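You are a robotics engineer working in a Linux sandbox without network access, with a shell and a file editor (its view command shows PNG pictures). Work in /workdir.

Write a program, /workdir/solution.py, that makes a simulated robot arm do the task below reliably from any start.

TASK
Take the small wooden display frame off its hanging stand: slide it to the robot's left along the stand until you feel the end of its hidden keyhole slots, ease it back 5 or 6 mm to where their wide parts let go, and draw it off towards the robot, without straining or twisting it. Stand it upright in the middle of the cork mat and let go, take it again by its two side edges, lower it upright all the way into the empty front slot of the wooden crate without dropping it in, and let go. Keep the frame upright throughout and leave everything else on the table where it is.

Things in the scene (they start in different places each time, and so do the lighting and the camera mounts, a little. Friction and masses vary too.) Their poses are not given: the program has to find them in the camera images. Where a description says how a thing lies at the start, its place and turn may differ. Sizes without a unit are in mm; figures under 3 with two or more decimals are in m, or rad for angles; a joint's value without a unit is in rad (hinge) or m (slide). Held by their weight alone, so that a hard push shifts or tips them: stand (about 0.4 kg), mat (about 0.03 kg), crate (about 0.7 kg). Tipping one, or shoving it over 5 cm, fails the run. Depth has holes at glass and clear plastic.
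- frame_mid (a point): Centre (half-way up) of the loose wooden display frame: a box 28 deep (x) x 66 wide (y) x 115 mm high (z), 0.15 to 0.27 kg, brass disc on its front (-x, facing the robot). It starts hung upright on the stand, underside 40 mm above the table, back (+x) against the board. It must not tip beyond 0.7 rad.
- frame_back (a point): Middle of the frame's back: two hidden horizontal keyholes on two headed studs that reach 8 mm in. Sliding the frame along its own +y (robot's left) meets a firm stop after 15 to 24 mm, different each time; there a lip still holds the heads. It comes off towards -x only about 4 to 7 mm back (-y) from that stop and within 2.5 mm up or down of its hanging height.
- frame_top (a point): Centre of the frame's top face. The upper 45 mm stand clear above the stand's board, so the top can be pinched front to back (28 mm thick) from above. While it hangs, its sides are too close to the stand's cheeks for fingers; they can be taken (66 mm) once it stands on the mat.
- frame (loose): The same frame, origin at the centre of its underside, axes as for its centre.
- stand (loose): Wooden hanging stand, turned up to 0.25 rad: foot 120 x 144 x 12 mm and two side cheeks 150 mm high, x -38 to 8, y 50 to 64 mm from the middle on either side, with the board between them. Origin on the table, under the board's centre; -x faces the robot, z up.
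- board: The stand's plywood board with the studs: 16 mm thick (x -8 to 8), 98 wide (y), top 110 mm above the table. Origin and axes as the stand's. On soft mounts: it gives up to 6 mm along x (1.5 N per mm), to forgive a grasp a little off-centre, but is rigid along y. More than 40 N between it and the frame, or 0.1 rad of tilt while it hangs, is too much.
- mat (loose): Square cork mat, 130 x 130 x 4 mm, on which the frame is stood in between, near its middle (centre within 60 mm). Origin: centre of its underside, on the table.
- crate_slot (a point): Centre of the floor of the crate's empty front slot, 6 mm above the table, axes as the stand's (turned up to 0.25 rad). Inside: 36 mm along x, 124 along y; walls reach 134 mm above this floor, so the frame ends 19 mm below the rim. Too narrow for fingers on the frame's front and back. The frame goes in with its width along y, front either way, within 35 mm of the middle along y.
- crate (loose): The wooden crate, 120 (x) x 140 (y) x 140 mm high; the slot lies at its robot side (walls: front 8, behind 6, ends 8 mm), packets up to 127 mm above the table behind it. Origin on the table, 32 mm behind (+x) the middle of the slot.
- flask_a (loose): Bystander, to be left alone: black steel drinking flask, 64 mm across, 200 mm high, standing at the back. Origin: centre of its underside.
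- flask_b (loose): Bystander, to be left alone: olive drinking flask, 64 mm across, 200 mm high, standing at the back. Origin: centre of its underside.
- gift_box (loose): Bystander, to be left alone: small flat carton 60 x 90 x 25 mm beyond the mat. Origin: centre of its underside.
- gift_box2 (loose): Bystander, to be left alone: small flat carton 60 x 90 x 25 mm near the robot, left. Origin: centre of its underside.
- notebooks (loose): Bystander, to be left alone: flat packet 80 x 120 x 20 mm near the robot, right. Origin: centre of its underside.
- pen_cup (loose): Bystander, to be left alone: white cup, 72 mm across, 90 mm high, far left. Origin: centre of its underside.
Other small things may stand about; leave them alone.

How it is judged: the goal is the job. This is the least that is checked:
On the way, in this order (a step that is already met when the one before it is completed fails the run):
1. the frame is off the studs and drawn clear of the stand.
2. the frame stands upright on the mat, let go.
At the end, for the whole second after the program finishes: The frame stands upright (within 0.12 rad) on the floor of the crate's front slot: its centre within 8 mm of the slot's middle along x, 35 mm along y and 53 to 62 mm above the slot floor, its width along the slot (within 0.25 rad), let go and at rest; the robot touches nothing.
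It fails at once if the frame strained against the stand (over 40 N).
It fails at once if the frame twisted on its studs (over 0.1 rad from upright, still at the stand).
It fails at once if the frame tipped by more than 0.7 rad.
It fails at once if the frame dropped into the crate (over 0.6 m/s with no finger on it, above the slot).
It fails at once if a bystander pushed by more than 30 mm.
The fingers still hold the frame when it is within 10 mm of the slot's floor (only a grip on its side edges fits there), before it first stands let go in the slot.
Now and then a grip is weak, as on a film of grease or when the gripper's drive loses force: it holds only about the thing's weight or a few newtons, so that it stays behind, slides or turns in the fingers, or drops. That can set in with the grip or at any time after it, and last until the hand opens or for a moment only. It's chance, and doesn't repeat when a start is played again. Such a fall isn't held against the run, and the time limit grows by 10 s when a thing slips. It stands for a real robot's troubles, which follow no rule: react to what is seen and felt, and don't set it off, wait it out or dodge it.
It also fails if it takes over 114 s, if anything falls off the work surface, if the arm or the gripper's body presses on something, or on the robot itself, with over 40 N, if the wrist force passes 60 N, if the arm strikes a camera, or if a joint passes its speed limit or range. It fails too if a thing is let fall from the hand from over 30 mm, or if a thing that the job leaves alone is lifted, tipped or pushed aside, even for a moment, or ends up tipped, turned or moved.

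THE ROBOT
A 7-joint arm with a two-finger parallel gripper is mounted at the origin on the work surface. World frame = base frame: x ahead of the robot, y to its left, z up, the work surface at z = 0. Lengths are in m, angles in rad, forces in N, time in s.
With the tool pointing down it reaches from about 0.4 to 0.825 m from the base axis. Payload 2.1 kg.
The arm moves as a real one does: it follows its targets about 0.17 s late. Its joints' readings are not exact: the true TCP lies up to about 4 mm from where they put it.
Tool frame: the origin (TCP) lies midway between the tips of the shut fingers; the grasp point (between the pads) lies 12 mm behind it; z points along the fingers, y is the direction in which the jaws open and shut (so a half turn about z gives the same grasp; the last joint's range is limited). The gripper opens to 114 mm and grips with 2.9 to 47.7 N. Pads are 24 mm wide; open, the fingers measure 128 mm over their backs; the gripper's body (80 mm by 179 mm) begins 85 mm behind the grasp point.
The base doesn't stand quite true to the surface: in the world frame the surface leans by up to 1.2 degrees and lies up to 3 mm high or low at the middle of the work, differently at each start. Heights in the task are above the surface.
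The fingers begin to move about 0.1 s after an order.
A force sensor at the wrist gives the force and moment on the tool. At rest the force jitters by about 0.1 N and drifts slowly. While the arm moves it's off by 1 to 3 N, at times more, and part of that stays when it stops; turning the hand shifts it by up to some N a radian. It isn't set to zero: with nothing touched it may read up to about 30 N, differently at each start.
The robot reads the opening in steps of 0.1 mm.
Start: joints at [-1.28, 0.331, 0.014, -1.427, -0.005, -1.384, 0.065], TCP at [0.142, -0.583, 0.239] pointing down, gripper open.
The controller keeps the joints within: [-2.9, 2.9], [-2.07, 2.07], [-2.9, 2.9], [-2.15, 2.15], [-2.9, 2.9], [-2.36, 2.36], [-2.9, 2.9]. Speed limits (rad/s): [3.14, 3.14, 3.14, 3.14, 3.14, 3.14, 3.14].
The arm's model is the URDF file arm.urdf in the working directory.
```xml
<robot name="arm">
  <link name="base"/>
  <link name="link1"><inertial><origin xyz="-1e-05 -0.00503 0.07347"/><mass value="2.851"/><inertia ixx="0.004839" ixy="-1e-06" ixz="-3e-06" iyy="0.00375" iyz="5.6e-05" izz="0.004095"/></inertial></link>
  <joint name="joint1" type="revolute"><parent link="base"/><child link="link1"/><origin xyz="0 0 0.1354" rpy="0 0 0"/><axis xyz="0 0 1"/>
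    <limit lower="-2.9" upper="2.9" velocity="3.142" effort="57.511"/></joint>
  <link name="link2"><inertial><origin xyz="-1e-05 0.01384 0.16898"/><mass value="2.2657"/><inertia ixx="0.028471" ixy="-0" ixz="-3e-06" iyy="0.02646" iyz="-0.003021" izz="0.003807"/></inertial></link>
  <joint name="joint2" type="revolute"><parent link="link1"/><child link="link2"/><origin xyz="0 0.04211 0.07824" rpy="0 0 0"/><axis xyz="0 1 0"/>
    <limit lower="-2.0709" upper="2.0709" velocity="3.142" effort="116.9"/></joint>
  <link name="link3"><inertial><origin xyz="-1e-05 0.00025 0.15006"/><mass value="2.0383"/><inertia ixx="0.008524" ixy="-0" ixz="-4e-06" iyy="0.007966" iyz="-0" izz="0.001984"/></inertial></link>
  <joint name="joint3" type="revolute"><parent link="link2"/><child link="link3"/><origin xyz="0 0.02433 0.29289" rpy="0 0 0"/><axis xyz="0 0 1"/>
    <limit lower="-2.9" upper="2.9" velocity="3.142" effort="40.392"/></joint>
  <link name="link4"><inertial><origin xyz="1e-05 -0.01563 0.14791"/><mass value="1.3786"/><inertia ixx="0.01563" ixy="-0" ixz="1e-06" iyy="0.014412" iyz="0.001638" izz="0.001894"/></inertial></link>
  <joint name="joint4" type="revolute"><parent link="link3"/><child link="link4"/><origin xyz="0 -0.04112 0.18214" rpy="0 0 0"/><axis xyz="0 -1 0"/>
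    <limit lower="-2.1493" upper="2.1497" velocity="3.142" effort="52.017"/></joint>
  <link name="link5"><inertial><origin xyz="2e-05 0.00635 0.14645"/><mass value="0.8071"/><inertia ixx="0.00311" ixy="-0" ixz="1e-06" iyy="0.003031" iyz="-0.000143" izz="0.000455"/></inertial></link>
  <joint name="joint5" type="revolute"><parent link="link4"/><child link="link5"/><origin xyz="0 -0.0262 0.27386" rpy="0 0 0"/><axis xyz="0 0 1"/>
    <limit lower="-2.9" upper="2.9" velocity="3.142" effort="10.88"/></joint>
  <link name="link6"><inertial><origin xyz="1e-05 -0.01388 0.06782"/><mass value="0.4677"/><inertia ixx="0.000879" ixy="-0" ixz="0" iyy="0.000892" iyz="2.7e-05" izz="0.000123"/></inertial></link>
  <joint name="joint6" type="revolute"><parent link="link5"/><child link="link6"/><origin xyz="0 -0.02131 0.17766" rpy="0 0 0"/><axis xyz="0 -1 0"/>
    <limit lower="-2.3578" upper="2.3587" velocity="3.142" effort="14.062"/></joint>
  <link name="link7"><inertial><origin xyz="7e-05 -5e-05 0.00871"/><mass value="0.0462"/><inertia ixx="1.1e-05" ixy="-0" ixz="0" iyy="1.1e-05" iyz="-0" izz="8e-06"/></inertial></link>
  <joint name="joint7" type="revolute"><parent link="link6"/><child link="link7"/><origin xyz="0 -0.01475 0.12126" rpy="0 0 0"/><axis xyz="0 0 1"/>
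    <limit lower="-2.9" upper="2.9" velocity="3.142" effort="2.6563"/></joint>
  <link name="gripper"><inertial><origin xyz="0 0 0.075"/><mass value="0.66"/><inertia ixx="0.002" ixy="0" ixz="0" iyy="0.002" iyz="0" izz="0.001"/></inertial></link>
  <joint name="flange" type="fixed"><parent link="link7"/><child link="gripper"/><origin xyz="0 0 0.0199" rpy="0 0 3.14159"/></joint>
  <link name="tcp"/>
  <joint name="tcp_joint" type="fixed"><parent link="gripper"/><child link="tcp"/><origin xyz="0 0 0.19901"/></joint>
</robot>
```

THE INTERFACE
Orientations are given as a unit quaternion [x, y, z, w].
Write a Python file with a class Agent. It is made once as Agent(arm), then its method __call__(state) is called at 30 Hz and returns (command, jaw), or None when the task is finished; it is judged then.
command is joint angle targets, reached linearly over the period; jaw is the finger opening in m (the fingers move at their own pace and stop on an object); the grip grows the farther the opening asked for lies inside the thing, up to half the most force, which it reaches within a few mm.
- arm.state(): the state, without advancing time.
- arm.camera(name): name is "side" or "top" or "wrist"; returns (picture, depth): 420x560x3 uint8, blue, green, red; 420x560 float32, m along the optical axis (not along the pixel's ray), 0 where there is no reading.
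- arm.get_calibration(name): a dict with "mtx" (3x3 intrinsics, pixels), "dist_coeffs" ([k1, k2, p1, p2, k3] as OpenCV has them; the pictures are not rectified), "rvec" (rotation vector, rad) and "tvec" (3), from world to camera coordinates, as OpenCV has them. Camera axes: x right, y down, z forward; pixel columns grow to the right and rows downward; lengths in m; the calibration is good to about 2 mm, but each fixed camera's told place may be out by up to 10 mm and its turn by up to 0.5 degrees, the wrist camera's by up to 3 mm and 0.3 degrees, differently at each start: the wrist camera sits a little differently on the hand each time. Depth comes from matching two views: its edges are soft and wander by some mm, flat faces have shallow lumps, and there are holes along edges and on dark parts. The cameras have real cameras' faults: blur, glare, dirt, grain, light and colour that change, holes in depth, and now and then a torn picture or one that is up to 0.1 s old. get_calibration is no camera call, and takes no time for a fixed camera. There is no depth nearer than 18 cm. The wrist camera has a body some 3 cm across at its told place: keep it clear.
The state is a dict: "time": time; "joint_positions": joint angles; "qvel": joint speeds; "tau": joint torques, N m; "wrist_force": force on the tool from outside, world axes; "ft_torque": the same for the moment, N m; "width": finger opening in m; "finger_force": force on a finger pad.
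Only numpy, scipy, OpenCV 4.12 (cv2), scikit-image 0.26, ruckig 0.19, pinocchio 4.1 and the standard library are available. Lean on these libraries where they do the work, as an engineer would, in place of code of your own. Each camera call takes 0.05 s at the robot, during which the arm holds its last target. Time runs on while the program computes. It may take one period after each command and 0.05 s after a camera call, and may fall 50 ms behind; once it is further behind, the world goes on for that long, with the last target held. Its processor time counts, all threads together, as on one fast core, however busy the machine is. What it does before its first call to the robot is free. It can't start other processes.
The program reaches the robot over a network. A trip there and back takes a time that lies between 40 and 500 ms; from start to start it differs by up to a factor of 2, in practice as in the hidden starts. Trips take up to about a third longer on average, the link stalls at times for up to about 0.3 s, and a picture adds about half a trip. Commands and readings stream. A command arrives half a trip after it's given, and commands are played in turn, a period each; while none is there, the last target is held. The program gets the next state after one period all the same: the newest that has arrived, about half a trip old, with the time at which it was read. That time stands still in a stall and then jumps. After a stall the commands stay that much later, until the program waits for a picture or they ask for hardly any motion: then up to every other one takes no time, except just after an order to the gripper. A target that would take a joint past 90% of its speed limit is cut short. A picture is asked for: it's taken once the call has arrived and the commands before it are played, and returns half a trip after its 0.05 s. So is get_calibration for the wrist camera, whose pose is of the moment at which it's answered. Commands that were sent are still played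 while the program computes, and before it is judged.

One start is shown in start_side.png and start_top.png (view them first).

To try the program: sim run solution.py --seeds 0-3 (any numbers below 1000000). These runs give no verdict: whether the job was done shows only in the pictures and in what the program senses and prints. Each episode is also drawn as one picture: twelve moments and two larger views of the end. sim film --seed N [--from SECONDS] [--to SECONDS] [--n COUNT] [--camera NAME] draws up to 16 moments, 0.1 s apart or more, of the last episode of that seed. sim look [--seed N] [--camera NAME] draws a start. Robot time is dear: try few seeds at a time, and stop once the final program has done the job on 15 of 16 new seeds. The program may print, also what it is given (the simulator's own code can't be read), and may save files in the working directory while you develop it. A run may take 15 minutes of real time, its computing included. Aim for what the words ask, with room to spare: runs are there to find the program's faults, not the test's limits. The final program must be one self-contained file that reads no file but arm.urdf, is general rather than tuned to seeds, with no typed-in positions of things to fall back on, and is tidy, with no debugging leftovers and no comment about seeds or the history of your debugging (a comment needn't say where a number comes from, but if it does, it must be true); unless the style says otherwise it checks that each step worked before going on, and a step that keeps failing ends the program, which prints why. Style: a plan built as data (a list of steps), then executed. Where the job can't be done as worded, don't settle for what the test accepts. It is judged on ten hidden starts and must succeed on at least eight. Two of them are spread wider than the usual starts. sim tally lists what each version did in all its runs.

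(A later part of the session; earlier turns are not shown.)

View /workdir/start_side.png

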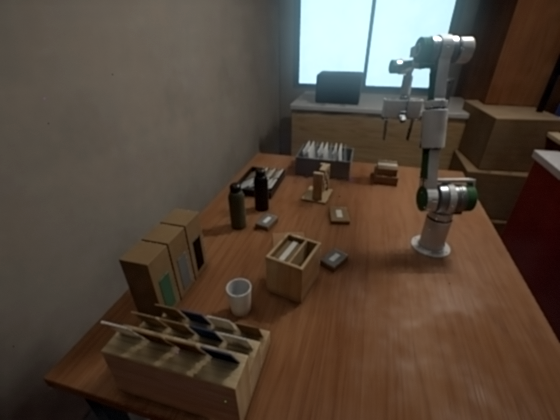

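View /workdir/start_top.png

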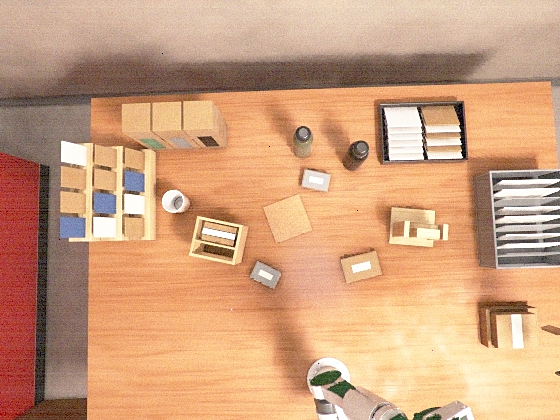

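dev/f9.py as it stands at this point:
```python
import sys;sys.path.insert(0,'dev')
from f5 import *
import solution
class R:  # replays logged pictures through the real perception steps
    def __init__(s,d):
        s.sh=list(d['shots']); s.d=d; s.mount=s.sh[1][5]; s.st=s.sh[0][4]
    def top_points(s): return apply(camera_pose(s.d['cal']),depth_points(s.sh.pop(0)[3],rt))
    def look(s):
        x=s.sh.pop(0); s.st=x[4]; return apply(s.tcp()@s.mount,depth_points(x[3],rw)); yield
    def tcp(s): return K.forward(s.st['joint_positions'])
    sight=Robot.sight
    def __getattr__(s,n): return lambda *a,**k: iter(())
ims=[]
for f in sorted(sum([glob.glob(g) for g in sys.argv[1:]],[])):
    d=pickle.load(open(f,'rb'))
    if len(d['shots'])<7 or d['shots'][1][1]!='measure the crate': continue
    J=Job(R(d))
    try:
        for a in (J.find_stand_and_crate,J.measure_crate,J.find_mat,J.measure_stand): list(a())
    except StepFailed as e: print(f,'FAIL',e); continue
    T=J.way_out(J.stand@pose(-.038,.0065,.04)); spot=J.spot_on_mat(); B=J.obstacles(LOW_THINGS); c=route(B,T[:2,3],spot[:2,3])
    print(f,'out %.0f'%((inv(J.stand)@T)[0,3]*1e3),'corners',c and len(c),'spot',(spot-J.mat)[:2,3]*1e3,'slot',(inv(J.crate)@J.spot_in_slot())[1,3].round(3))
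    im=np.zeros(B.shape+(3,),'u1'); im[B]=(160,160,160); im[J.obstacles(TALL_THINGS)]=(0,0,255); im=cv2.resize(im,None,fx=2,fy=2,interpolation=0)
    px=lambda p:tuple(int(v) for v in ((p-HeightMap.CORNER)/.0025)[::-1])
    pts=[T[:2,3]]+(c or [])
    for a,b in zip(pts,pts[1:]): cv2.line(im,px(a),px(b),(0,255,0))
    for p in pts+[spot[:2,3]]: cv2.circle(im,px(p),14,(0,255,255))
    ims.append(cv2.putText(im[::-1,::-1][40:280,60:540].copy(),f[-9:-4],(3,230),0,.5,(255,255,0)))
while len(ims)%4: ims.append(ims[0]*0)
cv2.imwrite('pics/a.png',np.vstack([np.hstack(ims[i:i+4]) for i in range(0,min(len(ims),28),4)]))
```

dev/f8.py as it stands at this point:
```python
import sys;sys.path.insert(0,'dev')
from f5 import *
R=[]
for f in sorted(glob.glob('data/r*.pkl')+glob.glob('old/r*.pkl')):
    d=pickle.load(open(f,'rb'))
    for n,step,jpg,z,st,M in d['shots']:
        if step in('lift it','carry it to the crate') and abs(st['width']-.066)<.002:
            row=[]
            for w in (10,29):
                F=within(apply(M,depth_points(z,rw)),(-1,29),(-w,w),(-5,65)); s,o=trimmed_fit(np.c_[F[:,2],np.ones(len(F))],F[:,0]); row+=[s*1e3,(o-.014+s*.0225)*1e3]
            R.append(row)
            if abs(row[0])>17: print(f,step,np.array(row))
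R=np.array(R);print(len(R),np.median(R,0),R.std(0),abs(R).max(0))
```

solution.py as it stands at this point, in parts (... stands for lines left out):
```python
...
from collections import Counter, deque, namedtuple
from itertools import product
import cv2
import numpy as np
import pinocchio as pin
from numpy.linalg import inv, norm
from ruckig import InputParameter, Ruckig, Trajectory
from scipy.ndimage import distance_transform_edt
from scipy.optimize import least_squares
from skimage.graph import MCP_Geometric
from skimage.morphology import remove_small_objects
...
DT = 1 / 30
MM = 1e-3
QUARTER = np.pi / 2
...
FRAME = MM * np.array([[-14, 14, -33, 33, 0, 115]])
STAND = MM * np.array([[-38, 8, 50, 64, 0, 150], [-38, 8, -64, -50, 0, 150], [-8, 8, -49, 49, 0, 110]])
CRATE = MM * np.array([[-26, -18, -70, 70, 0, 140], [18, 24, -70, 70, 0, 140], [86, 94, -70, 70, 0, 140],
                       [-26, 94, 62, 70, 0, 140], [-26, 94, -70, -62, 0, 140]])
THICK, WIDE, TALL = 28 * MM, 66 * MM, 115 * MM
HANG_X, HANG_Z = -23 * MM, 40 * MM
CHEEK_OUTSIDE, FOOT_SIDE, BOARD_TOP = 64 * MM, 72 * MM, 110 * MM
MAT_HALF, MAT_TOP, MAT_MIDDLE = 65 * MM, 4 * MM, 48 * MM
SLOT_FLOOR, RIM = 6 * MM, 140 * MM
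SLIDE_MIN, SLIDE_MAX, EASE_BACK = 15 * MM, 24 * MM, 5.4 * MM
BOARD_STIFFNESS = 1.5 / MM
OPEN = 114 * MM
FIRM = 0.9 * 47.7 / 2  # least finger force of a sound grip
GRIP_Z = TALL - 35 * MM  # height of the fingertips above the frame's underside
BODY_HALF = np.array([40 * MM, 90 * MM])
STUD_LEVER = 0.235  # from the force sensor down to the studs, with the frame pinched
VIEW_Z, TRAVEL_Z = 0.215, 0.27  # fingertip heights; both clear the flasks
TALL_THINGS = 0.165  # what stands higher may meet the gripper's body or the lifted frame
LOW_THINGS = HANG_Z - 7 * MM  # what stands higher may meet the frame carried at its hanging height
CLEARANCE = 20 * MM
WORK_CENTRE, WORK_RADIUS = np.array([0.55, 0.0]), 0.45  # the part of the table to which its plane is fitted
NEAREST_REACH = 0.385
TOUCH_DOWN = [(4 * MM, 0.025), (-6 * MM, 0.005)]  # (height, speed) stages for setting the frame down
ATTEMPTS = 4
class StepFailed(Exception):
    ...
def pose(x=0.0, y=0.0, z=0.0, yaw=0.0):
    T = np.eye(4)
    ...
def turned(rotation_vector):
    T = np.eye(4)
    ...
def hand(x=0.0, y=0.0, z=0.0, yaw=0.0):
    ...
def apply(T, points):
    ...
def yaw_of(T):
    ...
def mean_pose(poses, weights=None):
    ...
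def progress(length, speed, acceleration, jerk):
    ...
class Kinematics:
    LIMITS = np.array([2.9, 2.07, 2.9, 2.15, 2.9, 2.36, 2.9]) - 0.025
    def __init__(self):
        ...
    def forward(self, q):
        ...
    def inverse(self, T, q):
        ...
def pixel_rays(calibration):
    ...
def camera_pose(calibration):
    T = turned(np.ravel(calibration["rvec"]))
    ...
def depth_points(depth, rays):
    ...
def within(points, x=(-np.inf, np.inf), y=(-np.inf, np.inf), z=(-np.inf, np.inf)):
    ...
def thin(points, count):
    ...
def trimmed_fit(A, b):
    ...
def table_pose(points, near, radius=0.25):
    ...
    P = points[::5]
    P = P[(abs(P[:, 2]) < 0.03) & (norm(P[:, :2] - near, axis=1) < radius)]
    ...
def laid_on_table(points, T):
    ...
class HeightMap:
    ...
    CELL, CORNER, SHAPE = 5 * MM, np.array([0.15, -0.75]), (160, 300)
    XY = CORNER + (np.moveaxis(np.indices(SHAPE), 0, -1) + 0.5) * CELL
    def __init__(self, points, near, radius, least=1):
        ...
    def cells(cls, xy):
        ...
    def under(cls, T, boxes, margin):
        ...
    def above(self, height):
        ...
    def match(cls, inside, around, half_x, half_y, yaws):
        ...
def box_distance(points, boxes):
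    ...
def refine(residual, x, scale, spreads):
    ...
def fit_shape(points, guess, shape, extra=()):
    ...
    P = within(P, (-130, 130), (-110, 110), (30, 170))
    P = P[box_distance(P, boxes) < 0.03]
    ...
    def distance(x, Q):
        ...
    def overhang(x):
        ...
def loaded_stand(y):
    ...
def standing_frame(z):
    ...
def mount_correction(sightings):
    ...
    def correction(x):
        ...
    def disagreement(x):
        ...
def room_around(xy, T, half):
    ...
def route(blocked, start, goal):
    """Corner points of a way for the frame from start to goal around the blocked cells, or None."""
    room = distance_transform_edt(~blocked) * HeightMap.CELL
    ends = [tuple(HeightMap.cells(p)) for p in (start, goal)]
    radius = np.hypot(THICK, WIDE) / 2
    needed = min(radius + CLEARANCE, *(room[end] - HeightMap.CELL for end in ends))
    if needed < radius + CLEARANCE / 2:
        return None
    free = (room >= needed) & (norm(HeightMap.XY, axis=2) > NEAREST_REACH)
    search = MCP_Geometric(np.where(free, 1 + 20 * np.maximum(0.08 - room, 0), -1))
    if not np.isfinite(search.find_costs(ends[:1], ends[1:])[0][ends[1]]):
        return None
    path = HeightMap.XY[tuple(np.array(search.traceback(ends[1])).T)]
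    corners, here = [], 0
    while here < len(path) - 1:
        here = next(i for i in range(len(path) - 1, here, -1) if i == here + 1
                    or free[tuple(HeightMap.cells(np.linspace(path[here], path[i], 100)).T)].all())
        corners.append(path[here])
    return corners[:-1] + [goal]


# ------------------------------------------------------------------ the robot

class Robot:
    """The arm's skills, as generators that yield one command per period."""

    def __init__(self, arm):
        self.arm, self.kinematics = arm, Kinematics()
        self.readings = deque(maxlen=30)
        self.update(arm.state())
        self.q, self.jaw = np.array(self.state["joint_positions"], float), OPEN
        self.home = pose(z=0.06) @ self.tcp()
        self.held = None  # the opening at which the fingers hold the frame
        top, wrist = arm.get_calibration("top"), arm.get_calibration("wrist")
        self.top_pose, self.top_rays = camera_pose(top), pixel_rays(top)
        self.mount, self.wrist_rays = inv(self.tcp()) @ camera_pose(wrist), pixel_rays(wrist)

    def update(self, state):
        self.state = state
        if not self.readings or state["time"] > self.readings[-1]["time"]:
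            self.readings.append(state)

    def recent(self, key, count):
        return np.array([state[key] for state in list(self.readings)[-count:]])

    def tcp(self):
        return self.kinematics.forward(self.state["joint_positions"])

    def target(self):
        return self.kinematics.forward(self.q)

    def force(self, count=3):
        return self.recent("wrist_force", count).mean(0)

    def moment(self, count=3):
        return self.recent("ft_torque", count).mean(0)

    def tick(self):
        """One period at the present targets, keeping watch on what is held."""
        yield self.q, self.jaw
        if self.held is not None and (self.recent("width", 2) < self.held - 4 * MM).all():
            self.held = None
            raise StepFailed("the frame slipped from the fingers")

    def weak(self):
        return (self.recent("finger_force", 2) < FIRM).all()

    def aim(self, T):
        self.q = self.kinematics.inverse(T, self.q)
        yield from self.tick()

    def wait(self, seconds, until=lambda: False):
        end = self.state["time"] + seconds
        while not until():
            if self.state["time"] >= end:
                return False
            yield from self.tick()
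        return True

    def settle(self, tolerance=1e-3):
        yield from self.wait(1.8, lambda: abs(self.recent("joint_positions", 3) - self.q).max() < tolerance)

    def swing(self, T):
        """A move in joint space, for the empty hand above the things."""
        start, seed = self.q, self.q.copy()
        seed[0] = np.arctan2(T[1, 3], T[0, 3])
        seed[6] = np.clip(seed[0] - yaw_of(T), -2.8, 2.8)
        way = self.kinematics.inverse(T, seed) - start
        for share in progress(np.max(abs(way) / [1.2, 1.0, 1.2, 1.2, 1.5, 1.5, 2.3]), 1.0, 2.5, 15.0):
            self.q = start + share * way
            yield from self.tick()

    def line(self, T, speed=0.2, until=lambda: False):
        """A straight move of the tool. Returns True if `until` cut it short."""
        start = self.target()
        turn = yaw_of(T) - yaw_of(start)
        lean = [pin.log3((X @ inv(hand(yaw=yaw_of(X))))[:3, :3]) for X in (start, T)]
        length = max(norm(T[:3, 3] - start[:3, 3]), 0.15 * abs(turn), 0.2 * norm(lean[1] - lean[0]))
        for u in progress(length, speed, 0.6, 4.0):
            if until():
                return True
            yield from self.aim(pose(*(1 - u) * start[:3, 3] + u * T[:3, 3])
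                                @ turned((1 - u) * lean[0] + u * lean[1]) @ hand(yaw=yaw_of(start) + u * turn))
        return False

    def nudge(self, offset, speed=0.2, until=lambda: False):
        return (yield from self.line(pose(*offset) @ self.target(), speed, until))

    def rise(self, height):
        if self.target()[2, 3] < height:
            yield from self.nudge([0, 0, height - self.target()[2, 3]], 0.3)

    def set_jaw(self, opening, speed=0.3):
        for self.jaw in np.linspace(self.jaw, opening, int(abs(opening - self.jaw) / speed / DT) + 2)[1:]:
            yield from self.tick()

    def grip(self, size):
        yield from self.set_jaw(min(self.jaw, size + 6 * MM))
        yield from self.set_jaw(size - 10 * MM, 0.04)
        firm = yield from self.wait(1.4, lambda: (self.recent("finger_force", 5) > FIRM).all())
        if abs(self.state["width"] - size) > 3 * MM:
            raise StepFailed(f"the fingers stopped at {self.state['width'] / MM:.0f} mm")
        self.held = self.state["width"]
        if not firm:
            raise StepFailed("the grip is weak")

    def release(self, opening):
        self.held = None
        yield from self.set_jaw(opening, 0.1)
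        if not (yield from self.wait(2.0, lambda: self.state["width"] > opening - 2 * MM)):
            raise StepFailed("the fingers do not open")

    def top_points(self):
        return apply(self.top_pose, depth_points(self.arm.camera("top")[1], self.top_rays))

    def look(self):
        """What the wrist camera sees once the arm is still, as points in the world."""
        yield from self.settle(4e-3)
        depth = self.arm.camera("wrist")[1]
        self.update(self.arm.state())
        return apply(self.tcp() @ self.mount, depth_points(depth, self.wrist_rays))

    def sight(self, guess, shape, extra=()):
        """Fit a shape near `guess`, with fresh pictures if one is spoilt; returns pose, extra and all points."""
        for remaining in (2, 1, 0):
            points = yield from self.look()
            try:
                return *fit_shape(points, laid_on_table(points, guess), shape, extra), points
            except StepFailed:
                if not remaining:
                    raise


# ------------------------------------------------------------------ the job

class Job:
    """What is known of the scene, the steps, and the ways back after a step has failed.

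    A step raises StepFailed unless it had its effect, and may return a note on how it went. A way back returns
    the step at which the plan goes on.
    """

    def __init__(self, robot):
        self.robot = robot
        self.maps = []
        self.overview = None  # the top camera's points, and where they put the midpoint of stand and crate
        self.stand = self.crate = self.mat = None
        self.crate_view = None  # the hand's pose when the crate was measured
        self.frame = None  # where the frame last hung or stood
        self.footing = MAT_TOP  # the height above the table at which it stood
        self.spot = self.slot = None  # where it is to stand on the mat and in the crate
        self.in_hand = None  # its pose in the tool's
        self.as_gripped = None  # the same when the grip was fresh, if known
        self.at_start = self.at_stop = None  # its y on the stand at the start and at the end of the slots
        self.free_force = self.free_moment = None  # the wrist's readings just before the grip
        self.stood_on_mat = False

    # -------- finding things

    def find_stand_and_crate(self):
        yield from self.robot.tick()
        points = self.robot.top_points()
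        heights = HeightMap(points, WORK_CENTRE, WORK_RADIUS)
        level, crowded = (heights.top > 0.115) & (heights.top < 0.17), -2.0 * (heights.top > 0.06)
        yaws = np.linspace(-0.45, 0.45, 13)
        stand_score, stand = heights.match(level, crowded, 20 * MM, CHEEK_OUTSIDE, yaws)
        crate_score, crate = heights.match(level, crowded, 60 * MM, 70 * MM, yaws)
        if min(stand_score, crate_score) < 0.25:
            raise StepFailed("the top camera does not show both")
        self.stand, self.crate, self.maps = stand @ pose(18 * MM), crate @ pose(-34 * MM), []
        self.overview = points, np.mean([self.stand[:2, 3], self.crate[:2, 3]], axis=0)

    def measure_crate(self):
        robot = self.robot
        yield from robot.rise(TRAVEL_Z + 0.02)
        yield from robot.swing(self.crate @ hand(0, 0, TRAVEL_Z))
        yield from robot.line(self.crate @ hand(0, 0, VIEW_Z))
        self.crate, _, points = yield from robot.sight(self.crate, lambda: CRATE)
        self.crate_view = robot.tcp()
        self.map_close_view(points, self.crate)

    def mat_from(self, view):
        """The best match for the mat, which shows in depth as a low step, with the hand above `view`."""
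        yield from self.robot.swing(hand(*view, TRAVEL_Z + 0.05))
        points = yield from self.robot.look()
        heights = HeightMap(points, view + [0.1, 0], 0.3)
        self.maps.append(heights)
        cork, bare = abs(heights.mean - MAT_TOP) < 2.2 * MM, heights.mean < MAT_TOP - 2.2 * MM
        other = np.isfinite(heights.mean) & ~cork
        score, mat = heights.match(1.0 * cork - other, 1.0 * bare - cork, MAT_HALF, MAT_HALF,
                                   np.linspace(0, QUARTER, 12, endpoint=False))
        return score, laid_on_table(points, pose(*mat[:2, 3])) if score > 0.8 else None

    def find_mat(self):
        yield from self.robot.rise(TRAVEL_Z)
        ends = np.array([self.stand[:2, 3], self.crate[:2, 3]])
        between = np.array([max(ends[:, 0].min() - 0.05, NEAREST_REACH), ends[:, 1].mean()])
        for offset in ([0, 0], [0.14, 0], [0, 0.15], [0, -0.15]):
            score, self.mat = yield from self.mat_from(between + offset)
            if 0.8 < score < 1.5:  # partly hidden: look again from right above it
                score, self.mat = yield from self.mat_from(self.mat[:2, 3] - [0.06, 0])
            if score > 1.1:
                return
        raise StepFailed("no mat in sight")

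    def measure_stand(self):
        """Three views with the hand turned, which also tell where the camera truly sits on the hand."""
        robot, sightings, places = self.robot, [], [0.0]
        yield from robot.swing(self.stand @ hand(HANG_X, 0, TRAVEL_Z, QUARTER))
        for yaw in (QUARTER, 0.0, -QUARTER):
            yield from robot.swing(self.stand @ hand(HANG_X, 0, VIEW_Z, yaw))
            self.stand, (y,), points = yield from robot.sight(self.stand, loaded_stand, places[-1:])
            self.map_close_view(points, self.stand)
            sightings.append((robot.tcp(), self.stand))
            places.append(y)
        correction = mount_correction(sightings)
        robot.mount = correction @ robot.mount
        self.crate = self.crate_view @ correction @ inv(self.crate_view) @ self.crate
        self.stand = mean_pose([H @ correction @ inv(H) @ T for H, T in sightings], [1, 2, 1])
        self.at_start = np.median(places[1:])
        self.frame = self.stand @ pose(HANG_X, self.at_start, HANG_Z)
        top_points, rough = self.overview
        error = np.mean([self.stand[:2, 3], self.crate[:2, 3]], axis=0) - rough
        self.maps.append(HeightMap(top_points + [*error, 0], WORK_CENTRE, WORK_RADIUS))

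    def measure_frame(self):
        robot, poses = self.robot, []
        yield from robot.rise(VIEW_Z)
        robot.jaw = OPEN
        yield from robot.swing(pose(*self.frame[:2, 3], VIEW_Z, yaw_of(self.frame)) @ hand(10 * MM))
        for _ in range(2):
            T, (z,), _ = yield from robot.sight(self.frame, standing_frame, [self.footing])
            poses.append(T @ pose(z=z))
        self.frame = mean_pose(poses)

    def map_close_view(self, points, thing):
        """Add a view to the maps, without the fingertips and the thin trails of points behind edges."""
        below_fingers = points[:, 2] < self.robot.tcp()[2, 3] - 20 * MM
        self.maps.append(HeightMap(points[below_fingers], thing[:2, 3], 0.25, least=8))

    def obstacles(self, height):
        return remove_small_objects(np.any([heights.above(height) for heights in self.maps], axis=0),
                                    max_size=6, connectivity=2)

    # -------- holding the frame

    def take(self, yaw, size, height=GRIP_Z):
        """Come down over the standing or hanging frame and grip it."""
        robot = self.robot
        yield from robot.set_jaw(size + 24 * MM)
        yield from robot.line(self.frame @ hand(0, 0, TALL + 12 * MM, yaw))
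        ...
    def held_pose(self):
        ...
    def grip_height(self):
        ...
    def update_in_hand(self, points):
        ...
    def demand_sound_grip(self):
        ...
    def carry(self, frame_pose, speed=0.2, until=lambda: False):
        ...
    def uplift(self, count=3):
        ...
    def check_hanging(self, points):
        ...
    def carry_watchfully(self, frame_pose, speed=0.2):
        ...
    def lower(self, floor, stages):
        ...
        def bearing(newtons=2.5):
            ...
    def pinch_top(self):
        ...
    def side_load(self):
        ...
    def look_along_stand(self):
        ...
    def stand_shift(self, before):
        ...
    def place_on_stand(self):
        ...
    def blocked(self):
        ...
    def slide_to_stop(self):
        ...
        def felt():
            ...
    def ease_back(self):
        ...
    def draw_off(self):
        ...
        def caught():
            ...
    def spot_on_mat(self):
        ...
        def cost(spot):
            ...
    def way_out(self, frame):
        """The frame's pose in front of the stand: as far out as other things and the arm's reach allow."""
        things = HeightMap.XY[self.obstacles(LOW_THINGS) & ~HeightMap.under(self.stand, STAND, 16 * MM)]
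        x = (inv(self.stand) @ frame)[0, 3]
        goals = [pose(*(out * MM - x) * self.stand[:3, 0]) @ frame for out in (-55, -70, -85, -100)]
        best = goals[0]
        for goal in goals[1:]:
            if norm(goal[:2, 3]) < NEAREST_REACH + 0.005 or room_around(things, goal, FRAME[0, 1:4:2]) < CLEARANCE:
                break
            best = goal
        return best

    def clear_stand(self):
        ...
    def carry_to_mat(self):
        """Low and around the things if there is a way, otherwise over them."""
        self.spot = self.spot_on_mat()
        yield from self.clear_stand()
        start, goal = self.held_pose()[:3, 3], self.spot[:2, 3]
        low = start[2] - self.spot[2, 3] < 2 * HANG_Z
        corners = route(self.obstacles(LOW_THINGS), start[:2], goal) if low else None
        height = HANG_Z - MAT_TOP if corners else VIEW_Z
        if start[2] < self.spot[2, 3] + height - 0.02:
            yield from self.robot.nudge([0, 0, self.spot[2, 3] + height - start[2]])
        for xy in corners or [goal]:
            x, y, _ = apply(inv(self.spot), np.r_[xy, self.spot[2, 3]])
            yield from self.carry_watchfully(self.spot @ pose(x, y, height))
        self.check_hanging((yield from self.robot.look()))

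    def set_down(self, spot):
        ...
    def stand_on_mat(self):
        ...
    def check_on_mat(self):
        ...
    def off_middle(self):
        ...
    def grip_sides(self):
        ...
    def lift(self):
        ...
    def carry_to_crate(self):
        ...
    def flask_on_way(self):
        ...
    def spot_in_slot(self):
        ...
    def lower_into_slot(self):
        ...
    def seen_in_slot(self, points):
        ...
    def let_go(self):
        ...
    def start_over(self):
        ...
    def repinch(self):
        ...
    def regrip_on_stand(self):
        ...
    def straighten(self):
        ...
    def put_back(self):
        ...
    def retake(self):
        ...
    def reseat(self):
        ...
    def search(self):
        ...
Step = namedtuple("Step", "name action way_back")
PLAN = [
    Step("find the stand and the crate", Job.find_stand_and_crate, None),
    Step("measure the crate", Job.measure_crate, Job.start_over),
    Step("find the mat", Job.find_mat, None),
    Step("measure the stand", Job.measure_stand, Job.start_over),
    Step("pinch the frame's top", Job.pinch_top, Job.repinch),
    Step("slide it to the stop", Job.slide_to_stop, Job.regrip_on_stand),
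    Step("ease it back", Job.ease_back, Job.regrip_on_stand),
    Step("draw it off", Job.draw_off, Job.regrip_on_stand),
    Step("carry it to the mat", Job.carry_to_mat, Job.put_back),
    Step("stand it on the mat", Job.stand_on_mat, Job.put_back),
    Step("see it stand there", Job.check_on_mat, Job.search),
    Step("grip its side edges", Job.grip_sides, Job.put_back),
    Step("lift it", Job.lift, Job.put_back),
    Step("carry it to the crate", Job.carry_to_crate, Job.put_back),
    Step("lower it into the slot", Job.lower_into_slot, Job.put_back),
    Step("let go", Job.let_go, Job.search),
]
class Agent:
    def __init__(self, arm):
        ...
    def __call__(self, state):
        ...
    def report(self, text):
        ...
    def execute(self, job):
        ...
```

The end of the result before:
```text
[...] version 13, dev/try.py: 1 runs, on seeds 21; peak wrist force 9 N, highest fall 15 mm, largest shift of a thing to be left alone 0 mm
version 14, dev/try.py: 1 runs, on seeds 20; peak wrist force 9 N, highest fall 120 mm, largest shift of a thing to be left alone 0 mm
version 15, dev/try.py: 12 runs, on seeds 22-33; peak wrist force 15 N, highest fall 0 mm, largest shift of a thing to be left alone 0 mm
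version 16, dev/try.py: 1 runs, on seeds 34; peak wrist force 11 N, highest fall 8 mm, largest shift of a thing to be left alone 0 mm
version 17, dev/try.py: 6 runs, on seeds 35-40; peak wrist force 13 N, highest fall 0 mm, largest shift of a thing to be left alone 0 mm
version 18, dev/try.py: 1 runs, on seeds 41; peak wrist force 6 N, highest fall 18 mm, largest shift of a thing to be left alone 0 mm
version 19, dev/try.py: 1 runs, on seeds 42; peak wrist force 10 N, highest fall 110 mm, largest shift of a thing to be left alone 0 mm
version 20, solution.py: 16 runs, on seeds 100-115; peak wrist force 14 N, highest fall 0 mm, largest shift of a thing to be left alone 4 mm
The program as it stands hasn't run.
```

```bash
cd /workdir && cat -n solution.py | sed -n 1000,1120p
```

```text
  1000	        robot.jaw = OPEN
  1001	        nearby = (norm(HeightMap.XY - near, axis=2) < 0.2) & ~HeightMap.under(self.crate, CRATE, 8 * MM)
  1002	        for yaw in (0.0, -QUARTER, QUARTER):
  1003	            yield from robot.swing(hand(*near, TRAVEL_Z, yaw))
  1004	            points = yield from robot.look()
  1005	            in_slot = self.seen_in_slot(points)
  1006	            if in_slot is not None:
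  1007	                self.frame = in_slot
  1008	                return (yield from self.reseat())
  1009	            heights = HeightMap(points, near, 0.3)
  1010	            level = nearby & (heights.top > TALL - 2 * MM) & (heights.top < TALL + 30 * MM)
  1011	            score, frame = heights.match(level, -0.5 * level, THICK / 2, WIDE / 2, np.linspace(-QUARTER, QUARTER, 25))
  1012	            if score > 0.65:
  1013	                self.footing = np.median(heights.mean[level & HeightMap.under(frame, FRAME, -4 * MM)]) - TALL
  1014	                self.frame = laid_on_table(points, frame) @ pose(z=self.footing)
  1015	                return (yield from self.retake())
  1016	        raise StepFailed("the frame is not standing anywhere near")
  1017	
  1018	
  1019	Step = namedtuple("Step", "name action way_back")
  1020	
  1021	PLAN = [
  1022	    Step("find the stand and the crate", Job.find_stand_and_crate, None),
  1023	    Step("measure the crate", Job.measure_crate, Job.start_over),
  1024	    Step("find the mat", Job.find_mat, None),
  1025	    Step("measure the stand", Job.measure_stand, Job.start_over),
  1026	    Step("pinch the frame's top", Job.pinch_top, Job.repinch),
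  1027	    Step("slide it to the stop", Job.slide_to_stop, Job.regrip_on_stand),
  1028	    Step("ease it back", Job.ease_back, Job.regrip_on_stand),
  1029	    Step("draw it off", Job.draw_off, Job.regrip_on_stand),
  1030	    Step("carry it to the mat", Job.carry_to_mat, Job.put_back),
  1031	    Step("stand it on the mat", Job.stand_on_mat, Job.put_back),
  1032	    Step("see it stand there", Job.check_on_mat, Job.search),
  1033	    Step("grip its side edges", Job.grip_sides, Job.put_back),
  1034	    Step("lift it", Job.lift, Job.put_back),
  1035	    Step("carry it to the crate", Job.carry_to_crate, Job.put_back),
  1036	    Step("lower it into the slot", Job.lower_into_slot, Job.put_back),
  1037	    Step("let go", Job.let_go, Job.search),
  1038	]
  1039	
  1040	
  1041	class Agent:
  1042	    def __init__(self, arm):
  1043	        self.robot = Robot(arm)
  1044	        self.step = PLAN[0].name
  1045	        self.commands = self.execute(Job(self.robot))
  1046	
  1047	    def __call__(self, state):
  1048	        self.robot.update(state)
  1049	        return next(self.commands, None)
  1050	
  1051	    def report(self, text):
  1052	        print(f"{self.robot.state['time']:5.1f} s  {text}")
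  1053	
  1054	    def execute(self, job):
  1055	        """Run the plan. After a failure, take the step's way back, or repeat the step if it has none."""
  1056	        actions, failures = [step.action for step in PLAN], Counter()
  1057	        index, failed = 0, False
  1058	        while index < len(PLAN):
  1059	            step = PLAN[index]
  1060	            try:
  1061	                if failed and step.way_back:
  1062	                    self.step = f"recover from failing to {step.name}"
  1063	                    index = actions.index((yield from step.way_back(job)))
  1064	                else:
  1065	                    self.step = step.name
  1066	                    note = yield from step.action(job)
  1067	                    if note:
  1068	                        self.report(f"{step.name}: {note}")
  1069	                    index += 1
  1070	                failed = False
  1071	            except StepFailed as reason:
  1072	                failed = True
  1073	                failures[step.name] += 1
  1074	                self.report(f"could not {self.step}: {reason}")
  1075	                if failures[step.name] >= ATTEMPTS:
  1076	                    self.report(f"giving up: '{step.name}' keeps failing")
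  1077	                    return
  1078	        self.report("done")
```

```bash
cd /workdir && python - <<'E'
s=open('solution.py').read()
s=s.replace('''    # -------- holding the frame
''','''    def low_things(self):
        """What the frame could meet at its hanging height, apart from the stand, whose outline is better known."""
        return self.obstacles(LOW_THINGS) & ~HeightMap.under(self.stand, STAND, 22 * MM)

    # -------- holding the frame
''')
s=s.replace('''HeightMap.XY[self.obstacles(LOW_THINGS) & ~HeightMap.under(self.stand, STAND, 16 * MM)]''','HeightMap.XY[self.low_things()]')
s=s.replace('''        corners = route(self.obstacles(LOW_THINGS), start[:2], goal) if low else None
''','''        blocked = self.low_things() | HeightMap.under(self.stand, STAND, 0.0)
        corners = route(blocked, start[:2], goal) if low else None
''')
open('solution.py','w').write(s)
s=open('dev/f9.py').read()
s=s.replace("B=J.obstacles(LOW_THINGS)","B=J.low_things()|HeightMap.under(J.stand,STAND,0.)")
open('dev/f9.py','w').write(s)
E
python dev/f9.py 'old/r*.pkl' 'data/r*.pkl'
```

```text
data/r61378.pkl out -100 corners 2 spot [-0.   -0.03] slot 0.0
data/r72863.pkl out -100 corners 1 spot [0.  0.1] slot 0.0
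old/r02527.pkl out -100 corners 2 spot [-0.03 -0.04] slot 0.0
old/r05166.pkl out -100 corners 1 spot [0.08 0.05] slot -0.0
old/r09146.pkl out -100 corners 2 spot [-0.07  0.05] slot -0.0
old/r09796.pkl out -100 corners 1 spot [-0.06  0.  ] slot -0.0
old/r10494.pkl out -100 corners 2 spot [ 0.02 -0.03] slot 0.0
old/r11376.pkl out -100 corners 2 spot [-0.03  0.07] slot 0.0
old/r11419.pkl out -100 corners 2 spot [0.06 0.03] slot -0.0
old/r13131.pkl out -100 corners 2 spot [-0.04 -0.03] slot -0.0
old/r18953.pkl out -100 corners 2 spot [0.05 0.01] slot -0.0
old/r22320.pkl out -100 corners 1 spot [0.04 0.04] slot -0.0
old/r23037.pkl out -100 corners 1 spot [0.03 0.04] slot -0.0
old/r23376.pkl out -100 corners 2 spot [0.07 0.02] slot 0.0
old/r24444.pkl out -100 corners 2 spot [ 0.01 -0.04] slot -0.0
old/r24546.pkl out -100 corners 2 spot [0.07 0.  ] slot 0.0
old/r25530.pkl out -100 corners 2 spot [-0.03  0.04] slot 0.0
old/r28867.pkl out -100 corners 2 spot [-0.03  0.05] slot -0.0
old/r29285.pkl out -100 corners 2 spot [0.04 0.03] slot 0.0
old/r29718.pkl out -85 corners None spot [0.08 0.07] slot 0.0
old/r34872.pkl out -100 corners 2 spot [0.   0.07] slot 0.0
old/r36891.pkl out -100 corners 2 spot [0.07 0.02] slot -0.0
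old/r38913.pkl out -100 corners 2 spot [ 0.01 -0.05] slot 0.0
old/r41127.pkl out -100 corners 1 spot [0.03 0.04] slot 0.0
old/r42245.pkl out -100 corners 2 spot [-0.02  0.06] slot -0.0
old/r44106.pkl out -100 corners 1 spot [-0.05 -0.02] slot -0.0
old/r44997.pkl out -100 corners 2 spot [-0.02  0.06] slot 0.0
old/r47331.pkl out -100 corners 1 spot [ 0.06 -0.02] slot 0.0
old/r47391.pkl out -100 corners 2 spot [-0.05 -0.06] slot 0.0
old/r47828.pkl FAIL no mat in sight
old/r53485.pkl out -100 corners 1 spot [ 0.06 -0.02] slot 0.0
old/r54343.pkl out -100 corners 1 spot [0.03 0.06] slot 0.0
old/r55852.pkl out -100 corners None spot [0.03 0.01] slot -0.0
old/r57507.pkl out -100 corners 2 spot [-0.03  0.04] slot 0.0
old/r59041.pkl out -100 corners 4 spot [-0.01  0.05] slot 0.0
old/r61631.pkl out -100 corners 2 spot [-0.01 -0.04] slot -0.0
old/r65065.pkl out -55 corners None spot [-0.01  0.05] slot 0.0
old/r76302.pkl out -100 corners 1 spot [-0.05  0.  ] slot 0.0
old/r78404.pkl out -100 corners 2 spot [-0.05  0.01] slot 0.0
old/r81645.pkl out -100 corners 2 spot [0.01 0.1 ] slot 0.0
old/r83366.pkl out -100 corners 1 spot [-0.02  0.01] slot 0.0
old/r86730.pkl out -100 corners 2 spot [0.05 0.05] slot 0.0
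old/r89197.pkl out -70 corners None spot [-0.   0.1] slot -0.0
old/r91716.pkl out -55 corners None spot [-0.01 -0.04] slot 0.0
```

```bash
cd /workdir && python dev/f9.py old/r29718.pkl old/r55852.pkl old/r65065.pkl old/r89197.pkl old/r91716.pkl old/r59041.pkl old/r02527.pkl old/r05166.pkl
```

View /workdir/pics/a.png

```text
old/r02527.pkl out -100 corners 2 spot [-0.03 -0.04] slot 0.0
old/r05166.pkl out -100 corners 1 spot [0.08 0.05] slot -0.0
old/r29718.pkl out -85 corners None spot [0.08 0.07] slot 0.0
old/r55852.pkl out -100 corners None spot [0.03 0.01] slot -0.0
old/r59041.pkl out -100 corners 4 spot [-0.01  0.05] slot 0.0
old/r65065.pkl out -55 corners None spot [-0.01  0.05] slot 0.0
old/r89197.pkl out -70 corners None spot [-0.   0.1] slot -0.0
old/r91716.pkl out -55 corners None spot [-0.01 -0.04] slot 0.0
```

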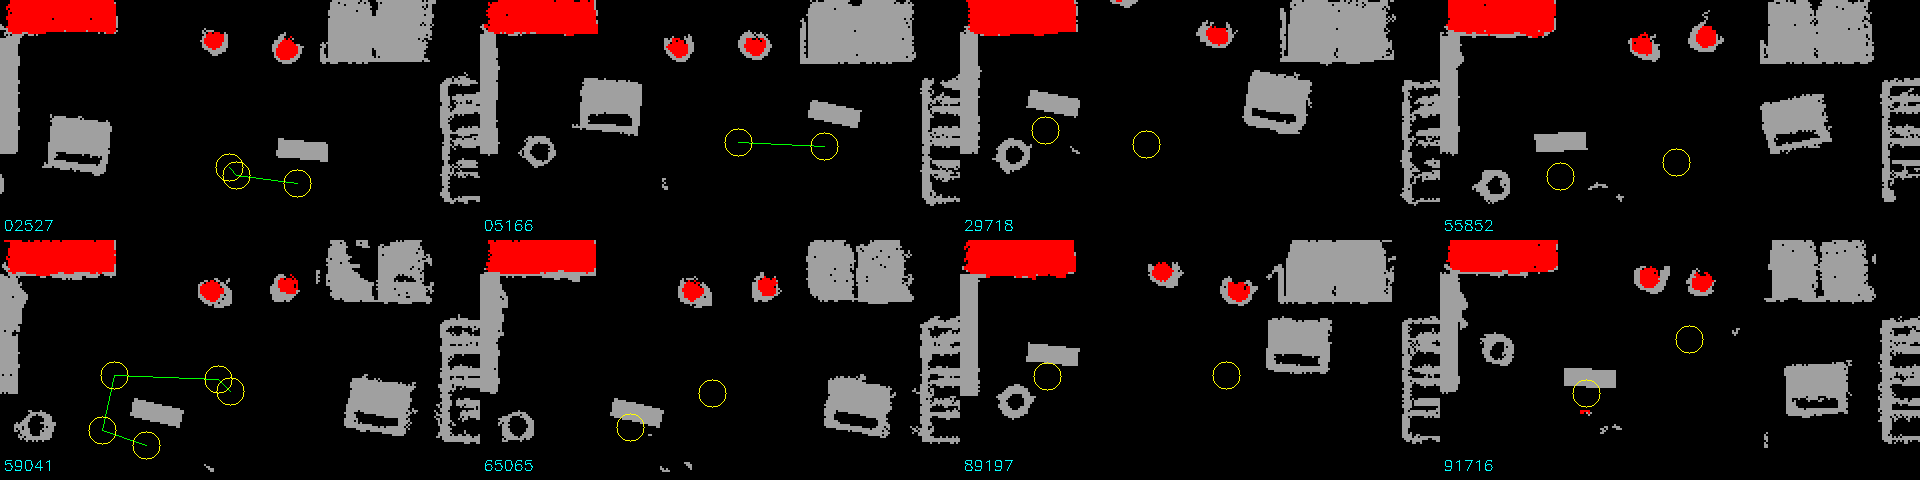

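```bash
cd /workdir && awk 'length>120' solution.py; sim run solution.py --seeds 100 ; sim run solution.py --seeds 102; sim tally | tail -3
```

```text
seed 100: ran (62.43 s, 0.87 s of it while the program computed)
  peaks (forces smoothed over 0.04 s; joint_speed as a share of its limit): {'wrist_N': 9.25, 'joint_speed': 0.72}
  printed:
     23.1 s  slide it to the stop: met it after 16.9 mm
     25.6 s  ease it back: by 5.6 mm
     43.4 s  see it stand there: 1 mm from the middle
     58.4 s  lower it into the slot: felt the floor +0.3 mm from where expected
     61.0 s  let go: it stands at x -0.3, y -0.6 mm from the slot's middle
     61.0 s  done
seed 100 drawn, picture: /workdir/pics/film_76_100.png
1 run
seed 102: ran (62.67 s, 0.87 s of it while the program computed)
  peaks (forces smoothed over 0.04 s; joint_speed as a share of its limit): {'wrist_N': 8.41, 'joint_speed': 0.72}
  printed:
     25.5 s  slide it to the stop: met it after 25.4 mm
     27.6 s  ease it back: by 6.1 mm
     42.5 s  see it stand there: 1 mm from the middle
     58.6 s  lower it into the slot: felt the floor -0.1 mm from where expected
     61.3 s  let go: it stands at x +0.0, y -0.2 mm from the slot's middle
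     61.3 s  done
seed 102 drawn, picture: /workdir/pics/film_77_102.png
1 run
version 19, dev/try.py: 1 runs, on seeds 42; peak wrist force 10 N, highest fall 110 mm, largest shift of a thing to be left alone 0 mm
version 20, solution.py: 16 runs, on seeds 100-115; peak wrist force 14 N, highest fall 0 mm, largest shift of a thing to be left alone 4 mm
version 21, solution.py as it stands: 2 runs, on seeds 100,102; peak wrist force 9 N, highest fall 0 mm, largest shift of a thing to be left alone 0 mm
```

View /workdir/pics/film_76_100.png

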